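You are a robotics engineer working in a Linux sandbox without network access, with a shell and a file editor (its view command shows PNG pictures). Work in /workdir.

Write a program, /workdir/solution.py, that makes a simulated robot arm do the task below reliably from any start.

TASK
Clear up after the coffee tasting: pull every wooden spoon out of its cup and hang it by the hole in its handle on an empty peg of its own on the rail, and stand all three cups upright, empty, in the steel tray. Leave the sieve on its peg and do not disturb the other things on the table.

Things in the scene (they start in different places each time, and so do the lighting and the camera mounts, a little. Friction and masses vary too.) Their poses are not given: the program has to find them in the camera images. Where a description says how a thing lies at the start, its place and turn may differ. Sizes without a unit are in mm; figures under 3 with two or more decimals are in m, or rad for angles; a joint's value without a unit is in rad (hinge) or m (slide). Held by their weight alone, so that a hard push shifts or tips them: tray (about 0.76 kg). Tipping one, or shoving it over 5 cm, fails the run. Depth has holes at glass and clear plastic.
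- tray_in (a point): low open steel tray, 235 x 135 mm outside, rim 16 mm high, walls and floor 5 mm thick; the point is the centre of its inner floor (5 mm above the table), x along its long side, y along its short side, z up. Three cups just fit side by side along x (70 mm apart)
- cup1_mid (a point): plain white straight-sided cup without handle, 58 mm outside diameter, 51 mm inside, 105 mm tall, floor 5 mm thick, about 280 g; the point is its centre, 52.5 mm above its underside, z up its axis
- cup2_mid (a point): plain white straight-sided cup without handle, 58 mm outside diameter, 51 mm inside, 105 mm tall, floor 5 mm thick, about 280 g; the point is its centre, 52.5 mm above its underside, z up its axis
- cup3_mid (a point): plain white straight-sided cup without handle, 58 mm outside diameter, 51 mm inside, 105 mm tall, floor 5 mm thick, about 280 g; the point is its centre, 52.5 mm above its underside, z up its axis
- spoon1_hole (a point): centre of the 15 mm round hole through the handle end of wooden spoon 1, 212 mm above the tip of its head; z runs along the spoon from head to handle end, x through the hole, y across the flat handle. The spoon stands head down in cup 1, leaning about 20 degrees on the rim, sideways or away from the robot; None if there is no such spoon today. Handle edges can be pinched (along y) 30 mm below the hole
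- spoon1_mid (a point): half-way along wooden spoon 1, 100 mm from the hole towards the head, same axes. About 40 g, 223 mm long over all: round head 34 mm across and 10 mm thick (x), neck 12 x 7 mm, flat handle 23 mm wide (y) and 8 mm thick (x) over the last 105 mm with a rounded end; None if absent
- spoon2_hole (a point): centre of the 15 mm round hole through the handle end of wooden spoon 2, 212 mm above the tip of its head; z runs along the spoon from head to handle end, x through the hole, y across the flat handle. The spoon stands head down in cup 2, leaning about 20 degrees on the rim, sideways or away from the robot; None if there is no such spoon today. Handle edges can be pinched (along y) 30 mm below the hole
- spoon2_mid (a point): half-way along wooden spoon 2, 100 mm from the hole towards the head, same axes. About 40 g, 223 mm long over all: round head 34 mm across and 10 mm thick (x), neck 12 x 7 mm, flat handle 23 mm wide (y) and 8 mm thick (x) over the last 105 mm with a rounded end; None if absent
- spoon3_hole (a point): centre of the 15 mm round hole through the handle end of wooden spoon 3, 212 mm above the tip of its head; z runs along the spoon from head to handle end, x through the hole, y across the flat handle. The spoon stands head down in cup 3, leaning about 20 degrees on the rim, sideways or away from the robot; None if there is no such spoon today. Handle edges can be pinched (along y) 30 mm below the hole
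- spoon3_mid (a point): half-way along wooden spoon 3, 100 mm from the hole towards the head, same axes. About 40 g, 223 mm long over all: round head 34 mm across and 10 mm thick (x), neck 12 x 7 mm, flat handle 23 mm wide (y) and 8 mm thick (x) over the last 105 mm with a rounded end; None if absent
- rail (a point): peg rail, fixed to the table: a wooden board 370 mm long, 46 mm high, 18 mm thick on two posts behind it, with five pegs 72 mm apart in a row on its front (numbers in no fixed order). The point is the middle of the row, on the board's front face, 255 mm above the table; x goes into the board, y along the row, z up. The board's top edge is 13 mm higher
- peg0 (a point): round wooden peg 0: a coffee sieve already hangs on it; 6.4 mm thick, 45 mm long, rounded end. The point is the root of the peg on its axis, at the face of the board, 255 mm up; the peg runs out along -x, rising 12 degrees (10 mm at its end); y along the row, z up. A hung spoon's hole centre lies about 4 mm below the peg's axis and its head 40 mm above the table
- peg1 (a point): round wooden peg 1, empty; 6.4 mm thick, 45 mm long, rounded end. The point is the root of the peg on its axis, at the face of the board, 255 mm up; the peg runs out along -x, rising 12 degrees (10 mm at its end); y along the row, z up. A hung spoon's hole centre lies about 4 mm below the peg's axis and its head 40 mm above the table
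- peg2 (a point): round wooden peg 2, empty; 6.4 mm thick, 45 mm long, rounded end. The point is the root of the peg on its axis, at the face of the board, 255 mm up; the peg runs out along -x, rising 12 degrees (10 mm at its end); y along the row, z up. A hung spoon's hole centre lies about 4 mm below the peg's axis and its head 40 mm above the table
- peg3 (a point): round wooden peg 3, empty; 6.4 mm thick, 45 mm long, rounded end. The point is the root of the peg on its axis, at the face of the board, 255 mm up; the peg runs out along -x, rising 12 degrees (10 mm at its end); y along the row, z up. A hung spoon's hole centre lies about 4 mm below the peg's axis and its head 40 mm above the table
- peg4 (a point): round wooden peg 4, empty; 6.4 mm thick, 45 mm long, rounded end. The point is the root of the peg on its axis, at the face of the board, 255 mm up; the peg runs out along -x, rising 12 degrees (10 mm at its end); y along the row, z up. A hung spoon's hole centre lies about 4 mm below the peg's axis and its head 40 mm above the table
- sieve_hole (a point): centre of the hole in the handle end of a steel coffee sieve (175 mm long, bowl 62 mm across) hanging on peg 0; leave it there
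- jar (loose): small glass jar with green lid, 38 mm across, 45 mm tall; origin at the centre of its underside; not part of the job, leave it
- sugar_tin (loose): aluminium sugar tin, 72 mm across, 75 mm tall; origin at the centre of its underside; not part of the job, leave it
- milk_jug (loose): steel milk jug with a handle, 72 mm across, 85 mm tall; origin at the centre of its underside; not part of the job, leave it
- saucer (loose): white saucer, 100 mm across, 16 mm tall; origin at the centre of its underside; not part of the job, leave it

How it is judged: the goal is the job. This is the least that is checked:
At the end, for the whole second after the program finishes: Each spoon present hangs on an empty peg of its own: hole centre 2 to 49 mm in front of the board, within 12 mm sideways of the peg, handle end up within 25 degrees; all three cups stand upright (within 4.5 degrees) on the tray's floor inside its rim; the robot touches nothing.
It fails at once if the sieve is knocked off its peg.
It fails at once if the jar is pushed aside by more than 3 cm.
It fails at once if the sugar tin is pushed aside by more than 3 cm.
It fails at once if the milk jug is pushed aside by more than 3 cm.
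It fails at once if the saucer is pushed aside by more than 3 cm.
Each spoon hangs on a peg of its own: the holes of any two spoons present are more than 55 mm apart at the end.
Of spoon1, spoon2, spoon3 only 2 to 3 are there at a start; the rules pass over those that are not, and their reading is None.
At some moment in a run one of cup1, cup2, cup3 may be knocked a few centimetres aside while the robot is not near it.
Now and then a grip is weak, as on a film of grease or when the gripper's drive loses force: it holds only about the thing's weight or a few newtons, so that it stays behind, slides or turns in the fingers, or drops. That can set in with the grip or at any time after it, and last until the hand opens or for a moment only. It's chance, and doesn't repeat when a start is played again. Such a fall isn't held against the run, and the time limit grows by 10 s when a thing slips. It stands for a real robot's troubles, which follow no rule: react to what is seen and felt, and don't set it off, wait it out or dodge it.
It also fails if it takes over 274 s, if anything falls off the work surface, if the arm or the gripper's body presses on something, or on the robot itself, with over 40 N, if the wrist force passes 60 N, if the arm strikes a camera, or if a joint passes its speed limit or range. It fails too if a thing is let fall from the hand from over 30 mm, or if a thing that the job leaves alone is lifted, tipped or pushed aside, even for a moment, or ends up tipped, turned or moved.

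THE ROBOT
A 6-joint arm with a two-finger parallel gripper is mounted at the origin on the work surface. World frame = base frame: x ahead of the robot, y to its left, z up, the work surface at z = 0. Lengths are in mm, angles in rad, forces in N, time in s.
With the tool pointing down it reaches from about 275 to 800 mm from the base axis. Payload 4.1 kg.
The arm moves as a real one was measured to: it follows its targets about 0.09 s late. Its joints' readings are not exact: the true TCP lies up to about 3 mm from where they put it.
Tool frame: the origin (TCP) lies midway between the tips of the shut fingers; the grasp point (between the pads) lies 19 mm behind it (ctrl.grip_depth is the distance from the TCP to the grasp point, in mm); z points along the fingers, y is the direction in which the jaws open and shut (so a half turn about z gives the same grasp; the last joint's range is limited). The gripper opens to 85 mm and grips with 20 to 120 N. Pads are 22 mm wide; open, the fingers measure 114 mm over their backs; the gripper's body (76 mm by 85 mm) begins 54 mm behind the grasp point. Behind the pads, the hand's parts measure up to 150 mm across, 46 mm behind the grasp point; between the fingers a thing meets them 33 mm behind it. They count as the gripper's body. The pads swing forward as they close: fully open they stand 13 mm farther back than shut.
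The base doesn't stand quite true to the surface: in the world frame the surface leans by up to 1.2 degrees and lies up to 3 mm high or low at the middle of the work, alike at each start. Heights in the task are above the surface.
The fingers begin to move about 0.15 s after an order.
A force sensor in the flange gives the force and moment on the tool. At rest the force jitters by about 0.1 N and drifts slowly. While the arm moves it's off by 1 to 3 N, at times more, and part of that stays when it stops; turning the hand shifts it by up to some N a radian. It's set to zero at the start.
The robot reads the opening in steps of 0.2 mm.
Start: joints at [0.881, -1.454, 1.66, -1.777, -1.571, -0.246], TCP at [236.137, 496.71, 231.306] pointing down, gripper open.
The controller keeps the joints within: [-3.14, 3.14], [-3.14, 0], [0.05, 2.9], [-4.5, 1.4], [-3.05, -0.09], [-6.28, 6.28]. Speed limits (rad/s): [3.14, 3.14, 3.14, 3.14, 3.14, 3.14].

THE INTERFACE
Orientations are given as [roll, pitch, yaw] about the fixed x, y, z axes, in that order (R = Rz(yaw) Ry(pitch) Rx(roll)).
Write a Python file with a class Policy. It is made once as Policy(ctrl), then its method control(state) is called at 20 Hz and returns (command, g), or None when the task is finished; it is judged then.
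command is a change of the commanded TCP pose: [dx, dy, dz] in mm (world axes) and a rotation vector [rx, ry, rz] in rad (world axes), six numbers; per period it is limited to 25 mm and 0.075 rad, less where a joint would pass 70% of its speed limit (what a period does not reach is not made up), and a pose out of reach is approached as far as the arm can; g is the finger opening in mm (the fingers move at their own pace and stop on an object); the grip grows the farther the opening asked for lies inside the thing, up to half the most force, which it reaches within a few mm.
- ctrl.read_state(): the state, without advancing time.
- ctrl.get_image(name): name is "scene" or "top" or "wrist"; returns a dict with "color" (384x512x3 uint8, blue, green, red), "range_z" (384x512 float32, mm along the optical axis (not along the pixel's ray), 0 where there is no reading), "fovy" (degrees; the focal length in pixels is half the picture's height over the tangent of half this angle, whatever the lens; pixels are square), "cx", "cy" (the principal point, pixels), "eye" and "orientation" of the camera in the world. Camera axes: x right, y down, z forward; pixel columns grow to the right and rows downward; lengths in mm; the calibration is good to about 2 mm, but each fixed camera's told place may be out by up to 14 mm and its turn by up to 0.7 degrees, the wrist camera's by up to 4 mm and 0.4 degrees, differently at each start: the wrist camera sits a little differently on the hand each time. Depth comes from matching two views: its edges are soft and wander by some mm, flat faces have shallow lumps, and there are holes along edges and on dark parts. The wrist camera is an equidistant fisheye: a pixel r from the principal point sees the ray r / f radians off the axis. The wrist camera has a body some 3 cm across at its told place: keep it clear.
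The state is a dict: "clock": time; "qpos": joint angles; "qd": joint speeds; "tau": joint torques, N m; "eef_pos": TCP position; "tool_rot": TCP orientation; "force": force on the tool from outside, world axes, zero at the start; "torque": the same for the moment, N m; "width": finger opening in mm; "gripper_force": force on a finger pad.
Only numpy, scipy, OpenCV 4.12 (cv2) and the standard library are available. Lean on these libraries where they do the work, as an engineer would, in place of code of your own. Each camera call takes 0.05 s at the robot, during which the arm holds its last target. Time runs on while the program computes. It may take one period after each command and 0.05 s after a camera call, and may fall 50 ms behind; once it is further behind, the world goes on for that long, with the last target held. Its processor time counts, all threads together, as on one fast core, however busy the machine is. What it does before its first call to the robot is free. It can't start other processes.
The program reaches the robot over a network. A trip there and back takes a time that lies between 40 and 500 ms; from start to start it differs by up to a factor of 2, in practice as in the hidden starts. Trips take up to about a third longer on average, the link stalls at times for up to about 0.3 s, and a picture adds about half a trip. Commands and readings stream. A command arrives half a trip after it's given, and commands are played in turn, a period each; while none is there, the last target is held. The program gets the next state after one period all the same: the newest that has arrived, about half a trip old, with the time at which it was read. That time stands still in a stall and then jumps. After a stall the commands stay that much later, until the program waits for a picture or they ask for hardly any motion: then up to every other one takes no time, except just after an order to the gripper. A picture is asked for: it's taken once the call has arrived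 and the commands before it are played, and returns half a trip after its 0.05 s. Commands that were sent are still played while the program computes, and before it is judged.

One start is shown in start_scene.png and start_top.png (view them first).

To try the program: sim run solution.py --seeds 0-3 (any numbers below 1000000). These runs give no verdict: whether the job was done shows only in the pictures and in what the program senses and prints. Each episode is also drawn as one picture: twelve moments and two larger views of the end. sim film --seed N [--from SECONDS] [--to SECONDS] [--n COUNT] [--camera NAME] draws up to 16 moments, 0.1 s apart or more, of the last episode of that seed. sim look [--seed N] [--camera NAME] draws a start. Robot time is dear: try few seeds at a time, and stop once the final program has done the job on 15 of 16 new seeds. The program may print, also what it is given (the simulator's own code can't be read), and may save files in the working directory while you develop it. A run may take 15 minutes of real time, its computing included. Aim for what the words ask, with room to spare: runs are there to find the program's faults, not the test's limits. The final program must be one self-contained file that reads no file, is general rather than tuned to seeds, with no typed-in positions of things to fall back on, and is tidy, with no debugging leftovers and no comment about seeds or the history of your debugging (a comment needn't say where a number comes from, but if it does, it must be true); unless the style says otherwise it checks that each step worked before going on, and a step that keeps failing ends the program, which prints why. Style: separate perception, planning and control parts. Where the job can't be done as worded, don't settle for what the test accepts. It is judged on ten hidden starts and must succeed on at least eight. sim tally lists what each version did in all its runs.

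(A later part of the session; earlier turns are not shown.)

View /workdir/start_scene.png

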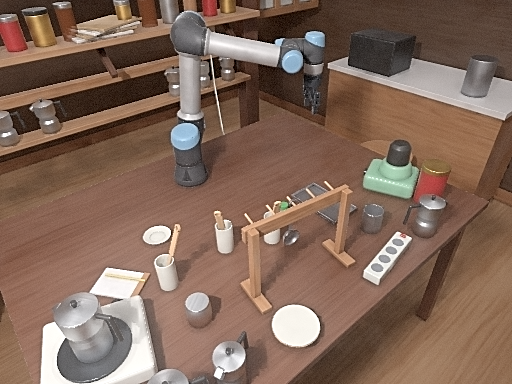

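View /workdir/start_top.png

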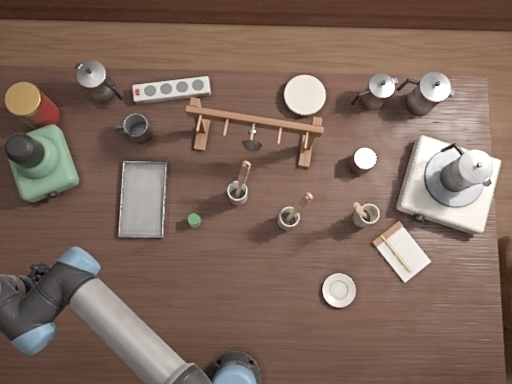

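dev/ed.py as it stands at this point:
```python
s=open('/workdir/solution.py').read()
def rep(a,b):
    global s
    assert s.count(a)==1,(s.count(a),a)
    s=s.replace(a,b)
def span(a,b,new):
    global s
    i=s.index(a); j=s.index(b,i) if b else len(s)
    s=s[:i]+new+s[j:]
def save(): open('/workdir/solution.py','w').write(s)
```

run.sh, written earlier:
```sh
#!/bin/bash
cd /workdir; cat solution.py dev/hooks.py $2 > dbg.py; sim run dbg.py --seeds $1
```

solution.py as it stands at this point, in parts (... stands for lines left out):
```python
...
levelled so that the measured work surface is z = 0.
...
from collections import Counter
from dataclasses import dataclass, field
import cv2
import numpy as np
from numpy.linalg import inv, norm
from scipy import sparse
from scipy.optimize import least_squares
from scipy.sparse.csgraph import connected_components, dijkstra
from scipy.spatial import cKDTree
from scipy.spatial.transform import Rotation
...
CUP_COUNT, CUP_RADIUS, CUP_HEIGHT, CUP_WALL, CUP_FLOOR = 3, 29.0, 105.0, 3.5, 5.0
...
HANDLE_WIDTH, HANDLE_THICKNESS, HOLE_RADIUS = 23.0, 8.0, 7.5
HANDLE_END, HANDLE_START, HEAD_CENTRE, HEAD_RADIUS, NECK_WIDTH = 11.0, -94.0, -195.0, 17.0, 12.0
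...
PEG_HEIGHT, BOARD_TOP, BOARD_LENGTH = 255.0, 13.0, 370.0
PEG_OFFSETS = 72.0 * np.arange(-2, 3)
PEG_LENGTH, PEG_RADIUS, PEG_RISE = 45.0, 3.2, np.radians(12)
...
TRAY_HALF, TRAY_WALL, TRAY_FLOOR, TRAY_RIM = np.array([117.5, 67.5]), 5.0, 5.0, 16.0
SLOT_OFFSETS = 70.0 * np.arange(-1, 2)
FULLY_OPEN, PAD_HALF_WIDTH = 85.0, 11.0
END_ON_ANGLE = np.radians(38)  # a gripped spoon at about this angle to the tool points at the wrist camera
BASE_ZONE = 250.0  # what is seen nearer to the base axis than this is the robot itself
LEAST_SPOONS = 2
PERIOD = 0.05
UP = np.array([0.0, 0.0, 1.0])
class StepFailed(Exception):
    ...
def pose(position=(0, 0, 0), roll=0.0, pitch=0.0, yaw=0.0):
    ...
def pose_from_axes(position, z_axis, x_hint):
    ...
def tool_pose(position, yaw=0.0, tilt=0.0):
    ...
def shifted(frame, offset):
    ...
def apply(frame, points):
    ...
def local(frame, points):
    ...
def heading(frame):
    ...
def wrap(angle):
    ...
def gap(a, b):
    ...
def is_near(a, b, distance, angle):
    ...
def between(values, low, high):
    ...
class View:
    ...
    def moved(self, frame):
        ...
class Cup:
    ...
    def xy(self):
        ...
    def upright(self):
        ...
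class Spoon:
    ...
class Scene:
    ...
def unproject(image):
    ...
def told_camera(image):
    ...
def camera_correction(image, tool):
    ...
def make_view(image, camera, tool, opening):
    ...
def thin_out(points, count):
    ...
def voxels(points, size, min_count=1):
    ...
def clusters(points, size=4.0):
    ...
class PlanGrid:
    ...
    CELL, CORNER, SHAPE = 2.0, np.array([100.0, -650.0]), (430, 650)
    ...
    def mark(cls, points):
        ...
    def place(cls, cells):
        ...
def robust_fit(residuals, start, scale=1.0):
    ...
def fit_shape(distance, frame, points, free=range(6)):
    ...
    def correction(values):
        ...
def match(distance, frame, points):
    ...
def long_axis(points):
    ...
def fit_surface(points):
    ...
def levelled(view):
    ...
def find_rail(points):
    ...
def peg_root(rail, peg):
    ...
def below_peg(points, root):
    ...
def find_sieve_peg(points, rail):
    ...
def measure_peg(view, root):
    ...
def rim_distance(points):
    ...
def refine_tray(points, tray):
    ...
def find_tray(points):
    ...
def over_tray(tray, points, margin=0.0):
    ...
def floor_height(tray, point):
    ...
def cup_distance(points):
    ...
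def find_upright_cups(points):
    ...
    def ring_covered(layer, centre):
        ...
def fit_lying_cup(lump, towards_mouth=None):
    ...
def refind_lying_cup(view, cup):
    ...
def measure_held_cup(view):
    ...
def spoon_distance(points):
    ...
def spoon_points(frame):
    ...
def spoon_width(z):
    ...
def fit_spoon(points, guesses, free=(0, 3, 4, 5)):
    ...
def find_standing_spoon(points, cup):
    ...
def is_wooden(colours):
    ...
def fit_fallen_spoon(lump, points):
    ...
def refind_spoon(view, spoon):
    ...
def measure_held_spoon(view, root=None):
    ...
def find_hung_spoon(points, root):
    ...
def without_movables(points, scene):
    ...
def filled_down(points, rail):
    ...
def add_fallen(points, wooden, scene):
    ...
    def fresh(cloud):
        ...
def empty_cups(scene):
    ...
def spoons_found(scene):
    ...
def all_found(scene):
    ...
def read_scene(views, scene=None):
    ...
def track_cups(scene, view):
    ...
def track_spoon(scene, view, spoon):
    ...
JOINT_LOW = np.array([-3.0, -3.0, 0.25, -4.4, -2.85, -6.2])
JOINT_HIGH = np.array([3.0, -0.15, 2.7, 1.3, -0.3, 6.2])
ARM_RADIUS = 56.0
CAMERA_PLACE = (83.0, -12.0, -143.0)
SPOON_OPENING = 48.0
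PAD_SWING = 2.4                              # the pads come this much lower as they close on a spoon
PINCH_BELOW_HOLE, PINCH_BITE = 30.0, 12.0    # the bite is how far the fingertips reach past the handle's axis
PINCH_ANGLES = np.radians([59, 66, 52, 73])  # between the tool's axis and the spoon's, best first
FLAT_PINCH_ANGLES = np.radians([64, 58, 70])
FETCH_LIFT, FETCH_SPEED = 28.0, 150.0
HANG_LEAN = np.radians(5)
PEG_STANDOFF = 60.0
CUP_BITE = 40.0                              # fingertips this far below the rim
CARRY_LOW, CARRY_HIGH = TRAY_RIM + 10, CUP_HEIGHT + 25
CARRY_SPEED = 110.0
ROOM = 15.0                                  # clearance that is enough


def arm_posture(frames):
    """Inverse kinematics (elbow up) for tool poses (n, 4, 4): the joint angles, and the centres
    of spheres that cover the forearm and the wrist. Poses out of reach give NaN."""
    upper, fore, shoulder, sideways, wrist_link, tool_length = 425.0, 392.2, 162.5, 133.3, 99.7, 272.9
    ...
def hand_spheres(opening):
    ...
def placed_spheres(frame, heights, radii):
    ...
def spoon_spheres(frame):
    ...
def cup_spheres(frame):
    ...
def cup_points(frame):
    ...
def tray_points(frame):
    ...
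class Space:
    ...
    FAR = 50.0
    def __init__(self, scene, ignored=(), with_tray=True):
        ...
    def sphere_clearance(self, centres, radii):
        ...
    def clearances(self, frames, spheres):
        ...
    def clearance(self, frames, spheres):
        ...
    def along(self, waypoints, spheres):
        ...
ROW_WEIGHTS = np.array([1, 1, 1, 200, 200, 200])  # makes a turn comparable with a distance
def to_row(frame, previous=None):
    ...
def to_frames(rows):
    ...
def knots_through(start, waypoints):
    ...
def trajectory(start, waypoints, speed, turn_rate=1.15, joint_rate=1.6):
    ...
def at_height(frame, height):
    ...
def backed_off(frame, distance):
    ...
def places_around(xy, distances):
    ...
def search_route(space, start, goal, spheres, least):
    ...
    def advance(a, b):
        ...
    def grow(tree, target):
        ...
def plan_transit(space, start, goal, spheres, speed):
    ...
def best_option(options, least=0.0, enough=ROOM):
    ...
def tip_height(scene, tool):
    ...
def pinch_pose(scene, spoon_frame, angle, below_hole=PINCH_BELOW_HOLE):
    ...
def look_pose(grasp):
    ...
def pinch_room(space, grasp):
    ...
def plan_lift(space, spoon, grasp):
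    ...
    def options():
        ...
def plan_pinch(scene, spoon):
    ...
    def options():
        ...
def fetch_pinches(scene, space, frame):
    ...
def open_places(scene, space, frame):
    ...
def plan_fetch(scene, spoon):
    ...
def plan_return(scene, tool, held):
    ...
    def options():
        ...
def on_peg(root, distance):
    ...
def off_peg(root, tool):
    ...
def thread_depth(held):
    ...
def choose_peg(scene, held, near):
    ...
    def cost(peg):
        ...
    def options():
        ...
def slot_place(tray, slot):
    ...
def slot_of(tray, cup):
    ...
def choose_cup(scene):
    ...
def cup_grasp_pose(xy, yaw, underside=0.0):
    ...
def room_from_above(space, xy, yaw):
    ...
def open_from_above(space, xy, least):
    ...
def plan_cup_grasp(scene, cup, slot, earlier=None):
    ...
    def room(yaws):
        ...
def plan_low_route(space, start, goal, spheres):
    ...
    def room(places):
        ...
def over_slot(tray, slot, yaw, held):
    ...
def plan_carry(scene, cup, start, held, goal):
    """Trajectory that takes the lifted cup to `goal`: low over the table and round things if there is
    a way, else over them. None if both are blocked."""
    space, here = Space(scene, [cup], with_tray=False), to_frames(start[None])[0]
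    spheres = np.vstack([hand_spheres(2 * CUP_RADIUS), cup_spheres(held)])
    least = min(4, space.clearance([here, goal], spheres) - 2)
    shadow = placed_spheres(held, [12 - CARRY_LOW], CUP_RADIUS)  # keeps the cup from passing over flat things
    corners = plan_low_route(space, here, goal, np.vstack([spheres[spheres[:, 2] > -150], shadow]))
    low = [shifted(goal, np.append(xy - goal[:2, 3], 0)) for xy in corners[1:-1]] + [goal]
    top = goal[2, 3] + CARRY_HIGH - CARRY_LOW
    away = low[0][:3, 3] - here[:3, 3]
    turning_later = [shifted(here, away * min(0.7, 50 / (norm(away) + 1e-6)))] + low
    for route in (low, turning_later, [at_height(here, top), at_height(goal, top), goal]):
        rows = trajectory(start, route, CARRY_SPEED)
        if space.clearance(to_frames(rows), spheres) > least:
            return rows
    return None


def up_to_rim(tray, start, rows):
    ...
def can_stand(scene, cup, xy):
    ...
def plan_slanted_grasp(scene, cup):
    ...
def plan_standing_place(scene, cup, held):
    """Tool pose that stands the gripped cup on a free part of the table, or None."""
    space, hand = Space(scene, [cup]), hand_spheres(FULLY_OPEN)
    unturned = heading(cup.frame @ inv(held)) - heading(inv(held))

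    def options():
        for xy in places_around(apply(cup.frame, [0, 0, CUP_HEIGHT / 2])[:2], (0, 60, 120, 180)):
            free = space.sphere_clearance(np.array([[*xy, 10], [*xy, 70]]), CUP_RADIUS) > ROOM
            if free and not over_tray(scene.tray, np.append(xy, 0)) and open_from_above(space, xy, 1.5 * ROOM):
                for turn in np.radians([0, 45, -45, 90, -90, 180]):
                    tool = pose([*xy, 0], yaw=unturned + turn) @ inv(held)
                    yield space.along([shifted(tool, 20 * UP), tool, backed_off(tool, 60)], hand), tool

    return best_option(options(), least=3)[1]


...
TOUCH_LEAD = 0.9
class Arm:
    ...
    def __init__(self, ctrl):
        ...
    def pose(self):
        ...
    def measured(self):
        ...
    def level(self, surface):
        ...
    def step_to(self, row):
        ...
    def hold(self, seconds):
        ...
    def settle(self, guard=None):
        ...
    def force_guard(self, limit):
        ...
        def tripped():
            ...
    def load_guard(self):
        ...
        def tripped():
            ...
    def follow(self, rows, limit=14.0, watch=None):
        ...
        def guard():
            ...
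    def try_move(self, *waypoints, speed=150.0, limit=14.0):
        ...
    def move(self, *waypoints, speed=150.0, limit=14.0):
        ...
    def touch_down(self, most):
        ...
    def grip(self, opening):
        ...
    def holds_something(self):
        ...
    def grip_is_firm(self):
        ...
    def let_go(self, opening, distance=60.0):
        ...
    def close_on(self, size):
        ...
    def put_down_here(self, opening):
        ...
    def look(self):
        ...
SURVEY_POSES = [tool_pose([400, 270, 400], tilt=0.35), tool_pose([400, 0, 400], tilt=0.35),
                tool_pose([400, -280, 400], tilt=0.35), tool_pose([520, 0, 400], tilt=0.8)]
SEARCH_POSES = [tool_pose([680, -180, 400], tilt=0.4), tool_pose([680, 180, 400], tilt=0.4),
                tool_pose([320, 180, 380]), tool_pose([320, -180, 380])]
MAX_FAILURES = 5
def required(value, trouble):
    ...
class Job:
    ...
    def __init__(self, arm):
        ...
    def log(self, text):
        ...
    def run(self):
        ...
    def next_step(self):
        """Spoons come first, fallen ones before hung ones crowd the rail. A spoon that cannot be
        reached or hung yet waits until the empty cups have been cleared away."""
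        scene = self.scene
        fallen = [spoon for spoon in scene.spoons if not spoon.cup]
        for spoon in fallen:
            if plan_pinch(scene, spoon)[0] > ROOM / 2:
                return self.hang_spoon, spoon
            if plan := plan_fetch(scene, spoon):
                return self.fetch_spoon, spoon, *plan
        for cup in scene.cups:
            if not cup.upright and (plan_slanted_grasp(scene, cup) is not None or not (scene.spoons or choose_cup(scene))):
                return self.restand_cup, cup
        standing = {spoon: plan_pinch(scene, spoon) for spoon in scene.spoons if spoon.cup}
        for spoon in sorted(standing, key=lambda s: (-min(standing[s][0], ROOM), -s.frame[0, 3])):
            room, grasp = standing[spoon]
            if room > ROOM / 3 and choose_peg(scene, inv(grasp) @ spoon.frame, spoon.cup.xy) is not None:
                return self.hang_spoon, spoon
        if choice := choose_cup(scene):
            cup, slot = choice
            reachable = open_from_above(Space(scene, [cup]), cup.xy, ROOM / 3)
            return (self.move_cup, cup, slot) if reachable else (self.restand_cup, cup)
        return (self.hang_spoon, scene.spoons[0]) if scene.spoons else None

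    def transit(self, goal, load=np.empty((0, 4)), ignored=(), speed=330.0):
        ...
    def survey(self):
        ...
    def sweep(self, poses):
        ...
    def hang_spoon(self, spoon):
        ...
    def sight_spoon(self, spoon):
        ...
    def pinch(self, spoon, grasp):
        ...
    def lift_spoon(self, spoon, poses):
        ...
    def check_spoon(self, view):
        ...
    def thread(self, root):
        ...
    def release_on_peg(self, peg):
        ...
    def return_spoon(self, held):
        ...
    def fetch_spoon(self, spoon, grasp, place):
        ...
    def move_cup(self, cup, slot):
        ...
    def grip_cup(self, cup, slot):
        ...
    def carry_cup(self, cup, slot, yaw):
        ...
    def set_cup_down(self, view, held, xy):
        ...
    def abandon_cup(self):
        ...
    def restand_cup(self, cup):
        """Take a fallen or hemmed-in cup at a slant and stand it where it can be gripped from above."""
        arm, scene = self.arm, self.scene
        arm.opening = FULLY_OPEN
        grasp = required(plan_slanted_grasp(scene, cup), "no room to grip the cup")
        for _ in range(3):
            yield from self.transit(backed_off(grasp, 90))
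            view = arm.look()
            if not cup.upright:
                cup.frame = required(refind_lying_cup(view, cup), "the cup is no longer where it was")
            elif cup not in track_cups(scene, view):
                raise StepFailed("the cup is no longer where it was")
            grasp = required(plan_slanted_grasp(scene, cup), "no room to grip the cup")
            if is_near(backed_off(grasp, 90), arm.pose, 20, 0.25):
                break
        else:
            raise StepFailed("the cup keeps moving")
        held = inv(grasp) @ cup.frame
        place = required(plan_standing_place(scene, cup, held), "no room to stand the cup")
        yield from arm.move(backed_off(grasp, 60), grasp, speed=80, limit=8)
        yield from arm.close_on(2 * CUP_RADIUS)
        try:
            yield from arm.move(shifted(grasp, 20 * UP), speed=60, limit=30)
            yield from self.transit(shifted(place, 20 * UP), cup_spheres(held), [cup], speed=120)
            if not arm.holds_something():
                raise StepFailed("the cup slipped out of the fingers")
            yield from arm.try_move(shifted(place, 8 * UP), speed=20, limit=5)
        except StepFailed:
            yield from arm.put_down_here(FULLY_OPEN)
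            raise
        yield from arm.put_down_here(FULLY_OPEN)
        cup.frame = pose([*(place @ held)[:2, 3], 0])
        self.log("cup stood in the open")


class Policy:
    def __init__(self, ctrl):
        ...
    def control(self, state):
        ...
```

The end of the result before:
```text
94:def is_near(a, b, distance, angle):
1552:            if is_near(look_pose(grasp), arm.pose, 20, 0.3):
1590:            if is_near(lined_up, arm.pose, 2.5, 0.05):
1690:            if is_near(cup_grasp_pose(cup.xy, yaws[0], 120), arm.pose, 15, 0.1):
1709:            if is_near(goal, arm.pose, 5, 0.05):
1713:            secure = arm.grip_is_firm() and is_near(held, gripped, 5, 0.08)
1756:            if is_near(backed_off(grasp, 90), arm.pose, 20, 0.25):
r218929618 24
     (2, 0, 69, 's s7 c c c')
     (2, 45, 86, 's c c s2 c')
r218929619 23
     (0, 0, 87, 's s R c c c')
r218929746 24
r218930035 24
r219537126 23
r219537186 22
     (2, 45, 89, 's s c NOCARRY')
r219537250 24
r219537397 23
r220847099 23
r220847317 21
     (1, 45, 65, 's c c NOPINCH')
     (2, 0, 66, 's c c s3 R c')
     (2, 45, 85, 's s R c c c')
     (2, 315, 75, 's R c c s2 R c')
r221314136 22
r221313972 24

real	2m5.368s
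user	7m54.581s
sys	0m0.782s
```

```bash
cd /workdir/dev; python3 - <<'E'
from ed import *
rep('''    top = goal[2, 3] + CARRY_HIGH - CARRY_LOW
''','')
rep('''    for route in (low, turning_later, [at_height(here, top), at_height(goal, top), goal]):
        rows = trajectory(start, route, CARRY_SPEED)
        if space.clearance(to_frames(rows), spheres) > least:
            return rows
    return None
''','''    for route in (low, turning_later):
        rows = trajectory(start, route, CARRY_SPEED)
        if space.clearance(to_frames(rows), spheres) > least:
            return rows
    return plan_transit(space, start, goal, spheres, CARRY_SPEED)
''')
rep('''    a way, else over them. None if both are blocked."""''','''    such a way, else by any clear way. None if there is none."""''')
rep('''CARRY_LOW, CARRY_HIGH = TRAY_RIM + 10, CUP_HEIGHT + 25
CARRY_SPEED = 110.0
''','''CARRY_HEIGHT, CARRY_SPEED = TRAY_RIM + 10, 110.0
''')
import ed
ed.s=ed.s.replace('CARRY_LOW','CARRY_HEIGHT')
rep('''        return (self.hang_spoon, scene.spoons[0]) if scene.spoons else None''','''        for spoon, (room, _) in standing.items():
            if room <= ROOM / 3 and plan_slanted_grasp(scene, spoon.cup) is not None:
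                return self.restand_cup, spoon.cup
        return (self.hang_spoon, scene.spoons[0]) if scene.spoons else None''')
rep('''        place = required(plan_standing_place(scene, cup, held), "no room to stand the cup")
''','''        place = required(plan_standing_place(scene, cup, held), "no room to stand the cup")
        inside = [spoon for spoon in scene.spoons if spoon.cup is cup]
        load = np.vstack([cup_spheres(held), *(spoon_spheres(inv(grasp) @ spoon.frame) for spoon in inside)])
''')
rep("shifted(place, 20 * UP), cup_spheres(held), [cup], speed=120)","shifted(place, 20 * UP), load, [cup, *inside], speed=120)")
rep('''        self.log("cup stood in the open")
''','''        for spoon in inside:
            spoon.frame = place @ inv(grasp) @ spoon.frame
        self.log("cup stood in the open")
''')
rep('''        for xy in places_around(apply(cup.frame, [0, 0, CUP_HEIGHT / 2])[:2], (0, 60, 120, 180)):''','''        for xy in places_around(apply(cup.frame, [0, 0, CUP_HEIGHT / 2])[:2], distances):''')
rep('''    unturned = heading(cup''','''    distances = (60, 120, 180) if cup.upright else (0, 60, 120, 180)
    unturned = heading(cup''')
save()
E
cat > inj3.py <<'E'

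# recovery tests only: move a cup with its spoon first; loosen the grip while carrying the first two cups
_ns = Job.next_step
_T = dict(first=1, n=0, t0=None, k=0)
def next_step(self):
    if _T['first']:
        _T['first'] = 0
        for s in sorted(self.scene.spoons, key=lambda s: -s.cup.xy[0]):
            if plan_slanted_grasp(self.scene, s.cup) is not None: return self.restand_cup, s.cup
    return _ns(self)
Job.next_step = next_step
_c2 = Policy.control
def _ctl(self, st):
    r = _c2(self, st); arm = self.arm
    if r is None: return r
    sc = getattr(_J[0], 'scene', None)
    if arm.gripping and arm.opening > 40 and arm.pose[2, 2] < -0.99 and _T['k'] < 2:
        d = abs(local(sc.tray, arm.row[:3])[1])
        if _T['n'] or (d < [200, 75][_T['k']] and arm.row[2] > 88):
            _T['n'] += 1
            if _T['n'] == 1: print('INJECT loose', st['clock'], st['eef_pos'])
            if _T['n'] > 5: _T['n'] = 0; _T['k'] += 1
            return r[0], 60.0
    return r
Policy.control = _ctl
_J = [None]; _ji = Job.__init__
def _init(self, arm): _ji(self, arm); _J[0] = self
Job.__init__ = _init
E
cd ..; cat solution.py dev/hooks.py dev/inj3.py > dbg2.py; (sim run dbg2.py --seeds 14-15 > o2.txt 2>&1 &) ; dev/run.sh 16-17 | grep -v "measure_held_cup\|plan_carry\|measure_peg"; while pgrep -f dbg2.py >/dev/null; do sleep 5; done;  grep -v "measure_held_sp\|plan_carry\|measure_peg" o2.txt
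```

```text
seed 16: ran (90.71 s, 1.5 s of it while the program computed)
  peaks (forces smoothed over 0.04 s; joint_speed as a share of its limit): {'wrist_N': 9.29, 'joint_speed': 0.52}
  printed:
    rec /workdir/data/r221975838
          [2.6 #-1] camera_correction [ 1.6 -1.5  0. ]
       7.5 s  survey: 0 of 3 cups in the tray, 0 of 2 spoons hung, 0 things fallen
          [14.4 #5] measure_held_spoon [ 25.9  -0.3 -26.8 180.  -59.    0. ]
          [16.5 #6] measure_held_spoon [ 25.9  -0.3 -26.7 180.  -59.    0. ]
          [17.1 #7] measure_held_spoon [ 26.    0.  -26.7 180.  -59.1   0. ]
          [18.8 #8] measure_held_spoon [ 26.   -0.3 -26.7 180.  -59.    0. ]
      21.1 s  spoon hung, 25 mm in front of the board
          [27.7 #11] measure_held_spoon [ 25.9  -0.1 -26.8 180.  -59.3   0. ]
          [30.5 #12] measure_held_spoon [ 25.9  -0.1 -26.7 180.  -59.2   0. ]
          [31.1 #13] measure_held_spoon [ 25.8  -0.  -26.6 180.  -59.3   0. ]
          [32.7 #14] measure_held_spoon [ 25.8  -0.2 -26.6 180.  -59.3   0. ]
      35.0 s  spoon hung, 26 mm in front of the board
      48.9 s  cup placed, 1.1 mm from the middle of its place
      64.6 s  cup placed, 0.8 mm from the middle of its place
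      82.1 s  cup placed, 0.7 mm from the middle of its place
      89.1 s  survey: 3 of 3 cups in the tray, 2 of 2 spoons hung, 0 things fallen
      89.1 s  done: the spoons hang on the rail and the cups stand in the tray
seed 17: ran (112.42 s, 2.0 s of it while the program computed)
  peaks (forces smoothed over 0.04 s; joint_speed as a share of its limit): {'wrist_N': 11.26, 'joint_speed': 0.51}
  printed:
    rec /workdir/data/r221975840
          [2.6 #-1] camera_correction [-2.7 -1.3  0. ]
       7.7 s  survey: 0 of 3 cups in the tray, 0 of 2 spoons hung, 0 things fallen
          [14.0 #5] measure_held_spoon [ 23.1  -0.  -25.6 180.  -59.1   0. ]
          [14.0 #6] measure_held_spoon [ 23.1  -0.2 -25.7 180.  -59.    0. ]
          [14.8 #7] measure_held_spoon [ 23.1  -0.2 -25.7 180.  -59.    0. ]
      20.0 s  hang spoon failed: the grip on the spoon is weak
      28.0 s  survey: 0 of 3 cups in the tray, 0 of 2 spoons hung, 0 things fallen
          [34.4 #13] measure_held_spoon [ 25.2  -0.3 -26.8 180.  -59.    0. ]
          [38.3 #14] measure_held_spoon [ 25.1  -0.4 -26.7 180.  -58.9   0. ]
          [40.1 #15] measure_held_spoon [ 25.2  -0.3 -27.  180.  -58.9   0. ]
      42.5 s  spoon hung, 26 mm in front of the board
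          [48.5 #18] measure_held_spoon [ 25.7   0.  -27.1 180.  -59.    0. ]
          [50.2 #19] measure_held_spoon [ 25.5  -0.  -26.9 180.  -59.    0. ]
          [51.9 #20] measure_held_spoon [ 25.4  -0.  -27.  180.  -58.9   0. ]
      54.3 s  spoon hung, 25 mm in front of the board
      68.1 s  cup placed, 1.5 mm from the middle of its place
      84.7 s  cup placed, 1.1 mm from the middle of its place
     103.3 s  cup placed, 1.2 mm from the middle of its place
     110.7 s  survey: 3 of 3 cups in the tray, 2 of 2 spoons hung, 0 things fallen
     110.7 s  done: the spoons hang on the rail and the cups stand in the tray
seed 16 drawn, picture: /workdir/pics/film_30_16.png
seed 17 drawn, picture: /workdir/pics/film_30_17.png
2 run
seed 14: stopped at 0.00 s: the program stopped with an error, or used up its computing time (0.0 s)
  peaks (forces smoothed over 0.04 s; joint_speed as a share of its limit): {'wrist_N': 0.0, 'joint_speed': 0.0}
  printed:
    Traceback (most recent call last):
      File "/workdir/dbg2.py", line 1797, in <module>
        os.makedirs(_D); print('rec', _D)
        ~~~~~~~~~~~^^^^
    FileExistsError: [Errno 17] File exists: '/workdir/data/r221975842'
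seed 15: stopped at 91.32 s: the force at the wrist passed 60 N (91.32 s, 1.49 s of it while the program computed)
  peaks (forces smoothed over 0.04 s; joint_speed as a share of its limit): {'wrist_N': 62.22, 'joint_speed': 0.51}
  printed:
    rec /workdir/data/r221975842
          [2.6 #-1] camera_correction [-1.1  1.5  0. ]
       7.8 s  survey: 0 of 3 cups in the tray, 0 of 2 spoons hung, 0 things fallen
      21.3 s  cup stood in the open
      34.5 s  spoon hung, 26 mm in front of the board
      49.6 s  spoon hung, 24 mm in front of the board
          [53.5 #17] measure_held_cup (array([ -0.7,   0.1,  65.7, 180. ,   0.2,   0. ]), -0.7)
          [54.5 #18] measure_held_cup (array([ -0.9,   0.1,  66.4, 180. ,   0.4,   0. ]), 24.6)
    INJECT loose 55.9667 [492.6  -4.9  95.2]
          [57.5] contact (8,) short by [ 9.  99.5  0. ]
          [57.5 #19] measure_held_cup (array([ -4.8,   0.6,  90.3, 180. ,  -0.3,   0. ]), 0.7)
          [57.5 #20] measure_held_cup (array([ -5. ,   0.6,  90.4, 180. ,  -0.4,   0. ]), 0.6)
      60.2 s  move cup failed: the cup is slipping in the fingers
      67.2 s  survey: 0 of 3 cups in the tray, 2 of 2 spoons hung, 0 things fallen
          [71.2 #26] measure_held_cup (array([ -0.6,   0.3,  65.4, 180. ,   0.2,   0. ]), -0.4)
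          [72.2 #27] measure_held_cup (array([ -0.9,   0.1,  65.9, 180. ,   0.2,   0. ]), 25.1)
          [74.1 #28] measure_held_cup (array([ -1. ,   0.1,  66. , 180. ,   0.2,   0. ]), 25.0)
    INJECT loose 74.8333 [465.3 133.1  97.9]
          [77.0] contact (8,) short by [109.7  78.    0. ]
          [77.0 #29] measure_held_cup (array([ -2. ,   1.1,  74.1, 180. ,   0.8,   0. ]), 16.9)
          [79.3] contact (8,) short by [110.8  78.9   0. ]
          [79.3 #30] measure_held_cup (array([ -2.7,   1.7,  75. , 180. ,   0.6,   0. ]), 16.0)
          [81.7] contact (8,) short by [111.5  78.8   0. ]
          [81.7 #31] measure_held_cup (array([ -2.2,   1.6,  75.2, 180. ,   1.1,   0. ]), 15.8)
          [83.9] contact (8,) short by [111.   78.7   0. ]
          [83.9 #32] measure_held_cup (array([ -2.4,   1.9,  75.1, 180. ,   1.1,   0. ]), 15.9)
          [86.1] contact (8,) short by [111.2  78.8   0. ]
          [86.1 #33] measure_held_cup (array([ -2.6,   1.8,  75.1, 180. ,   0.8,   0. ]), 15.9)
          [88.4] contact (8,) short by [111.4  78.6   0. ]
          [88.4 #34] measure_held_cup (array([ -2.3,   1.7,  75.3, 180. ,   1. ,   0. ]), 15.7)
          [90.8] contact (8,) short by [111.1  78.    0. ]
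          [90.8 #35] measure_held_cup (array([ -2.9,   2.1,  75.4, 180. ,   0.7,   0. ]), 15.6)
seed 15 drawn, picture: /workdir/pics/film_28_15.png
2 run
```

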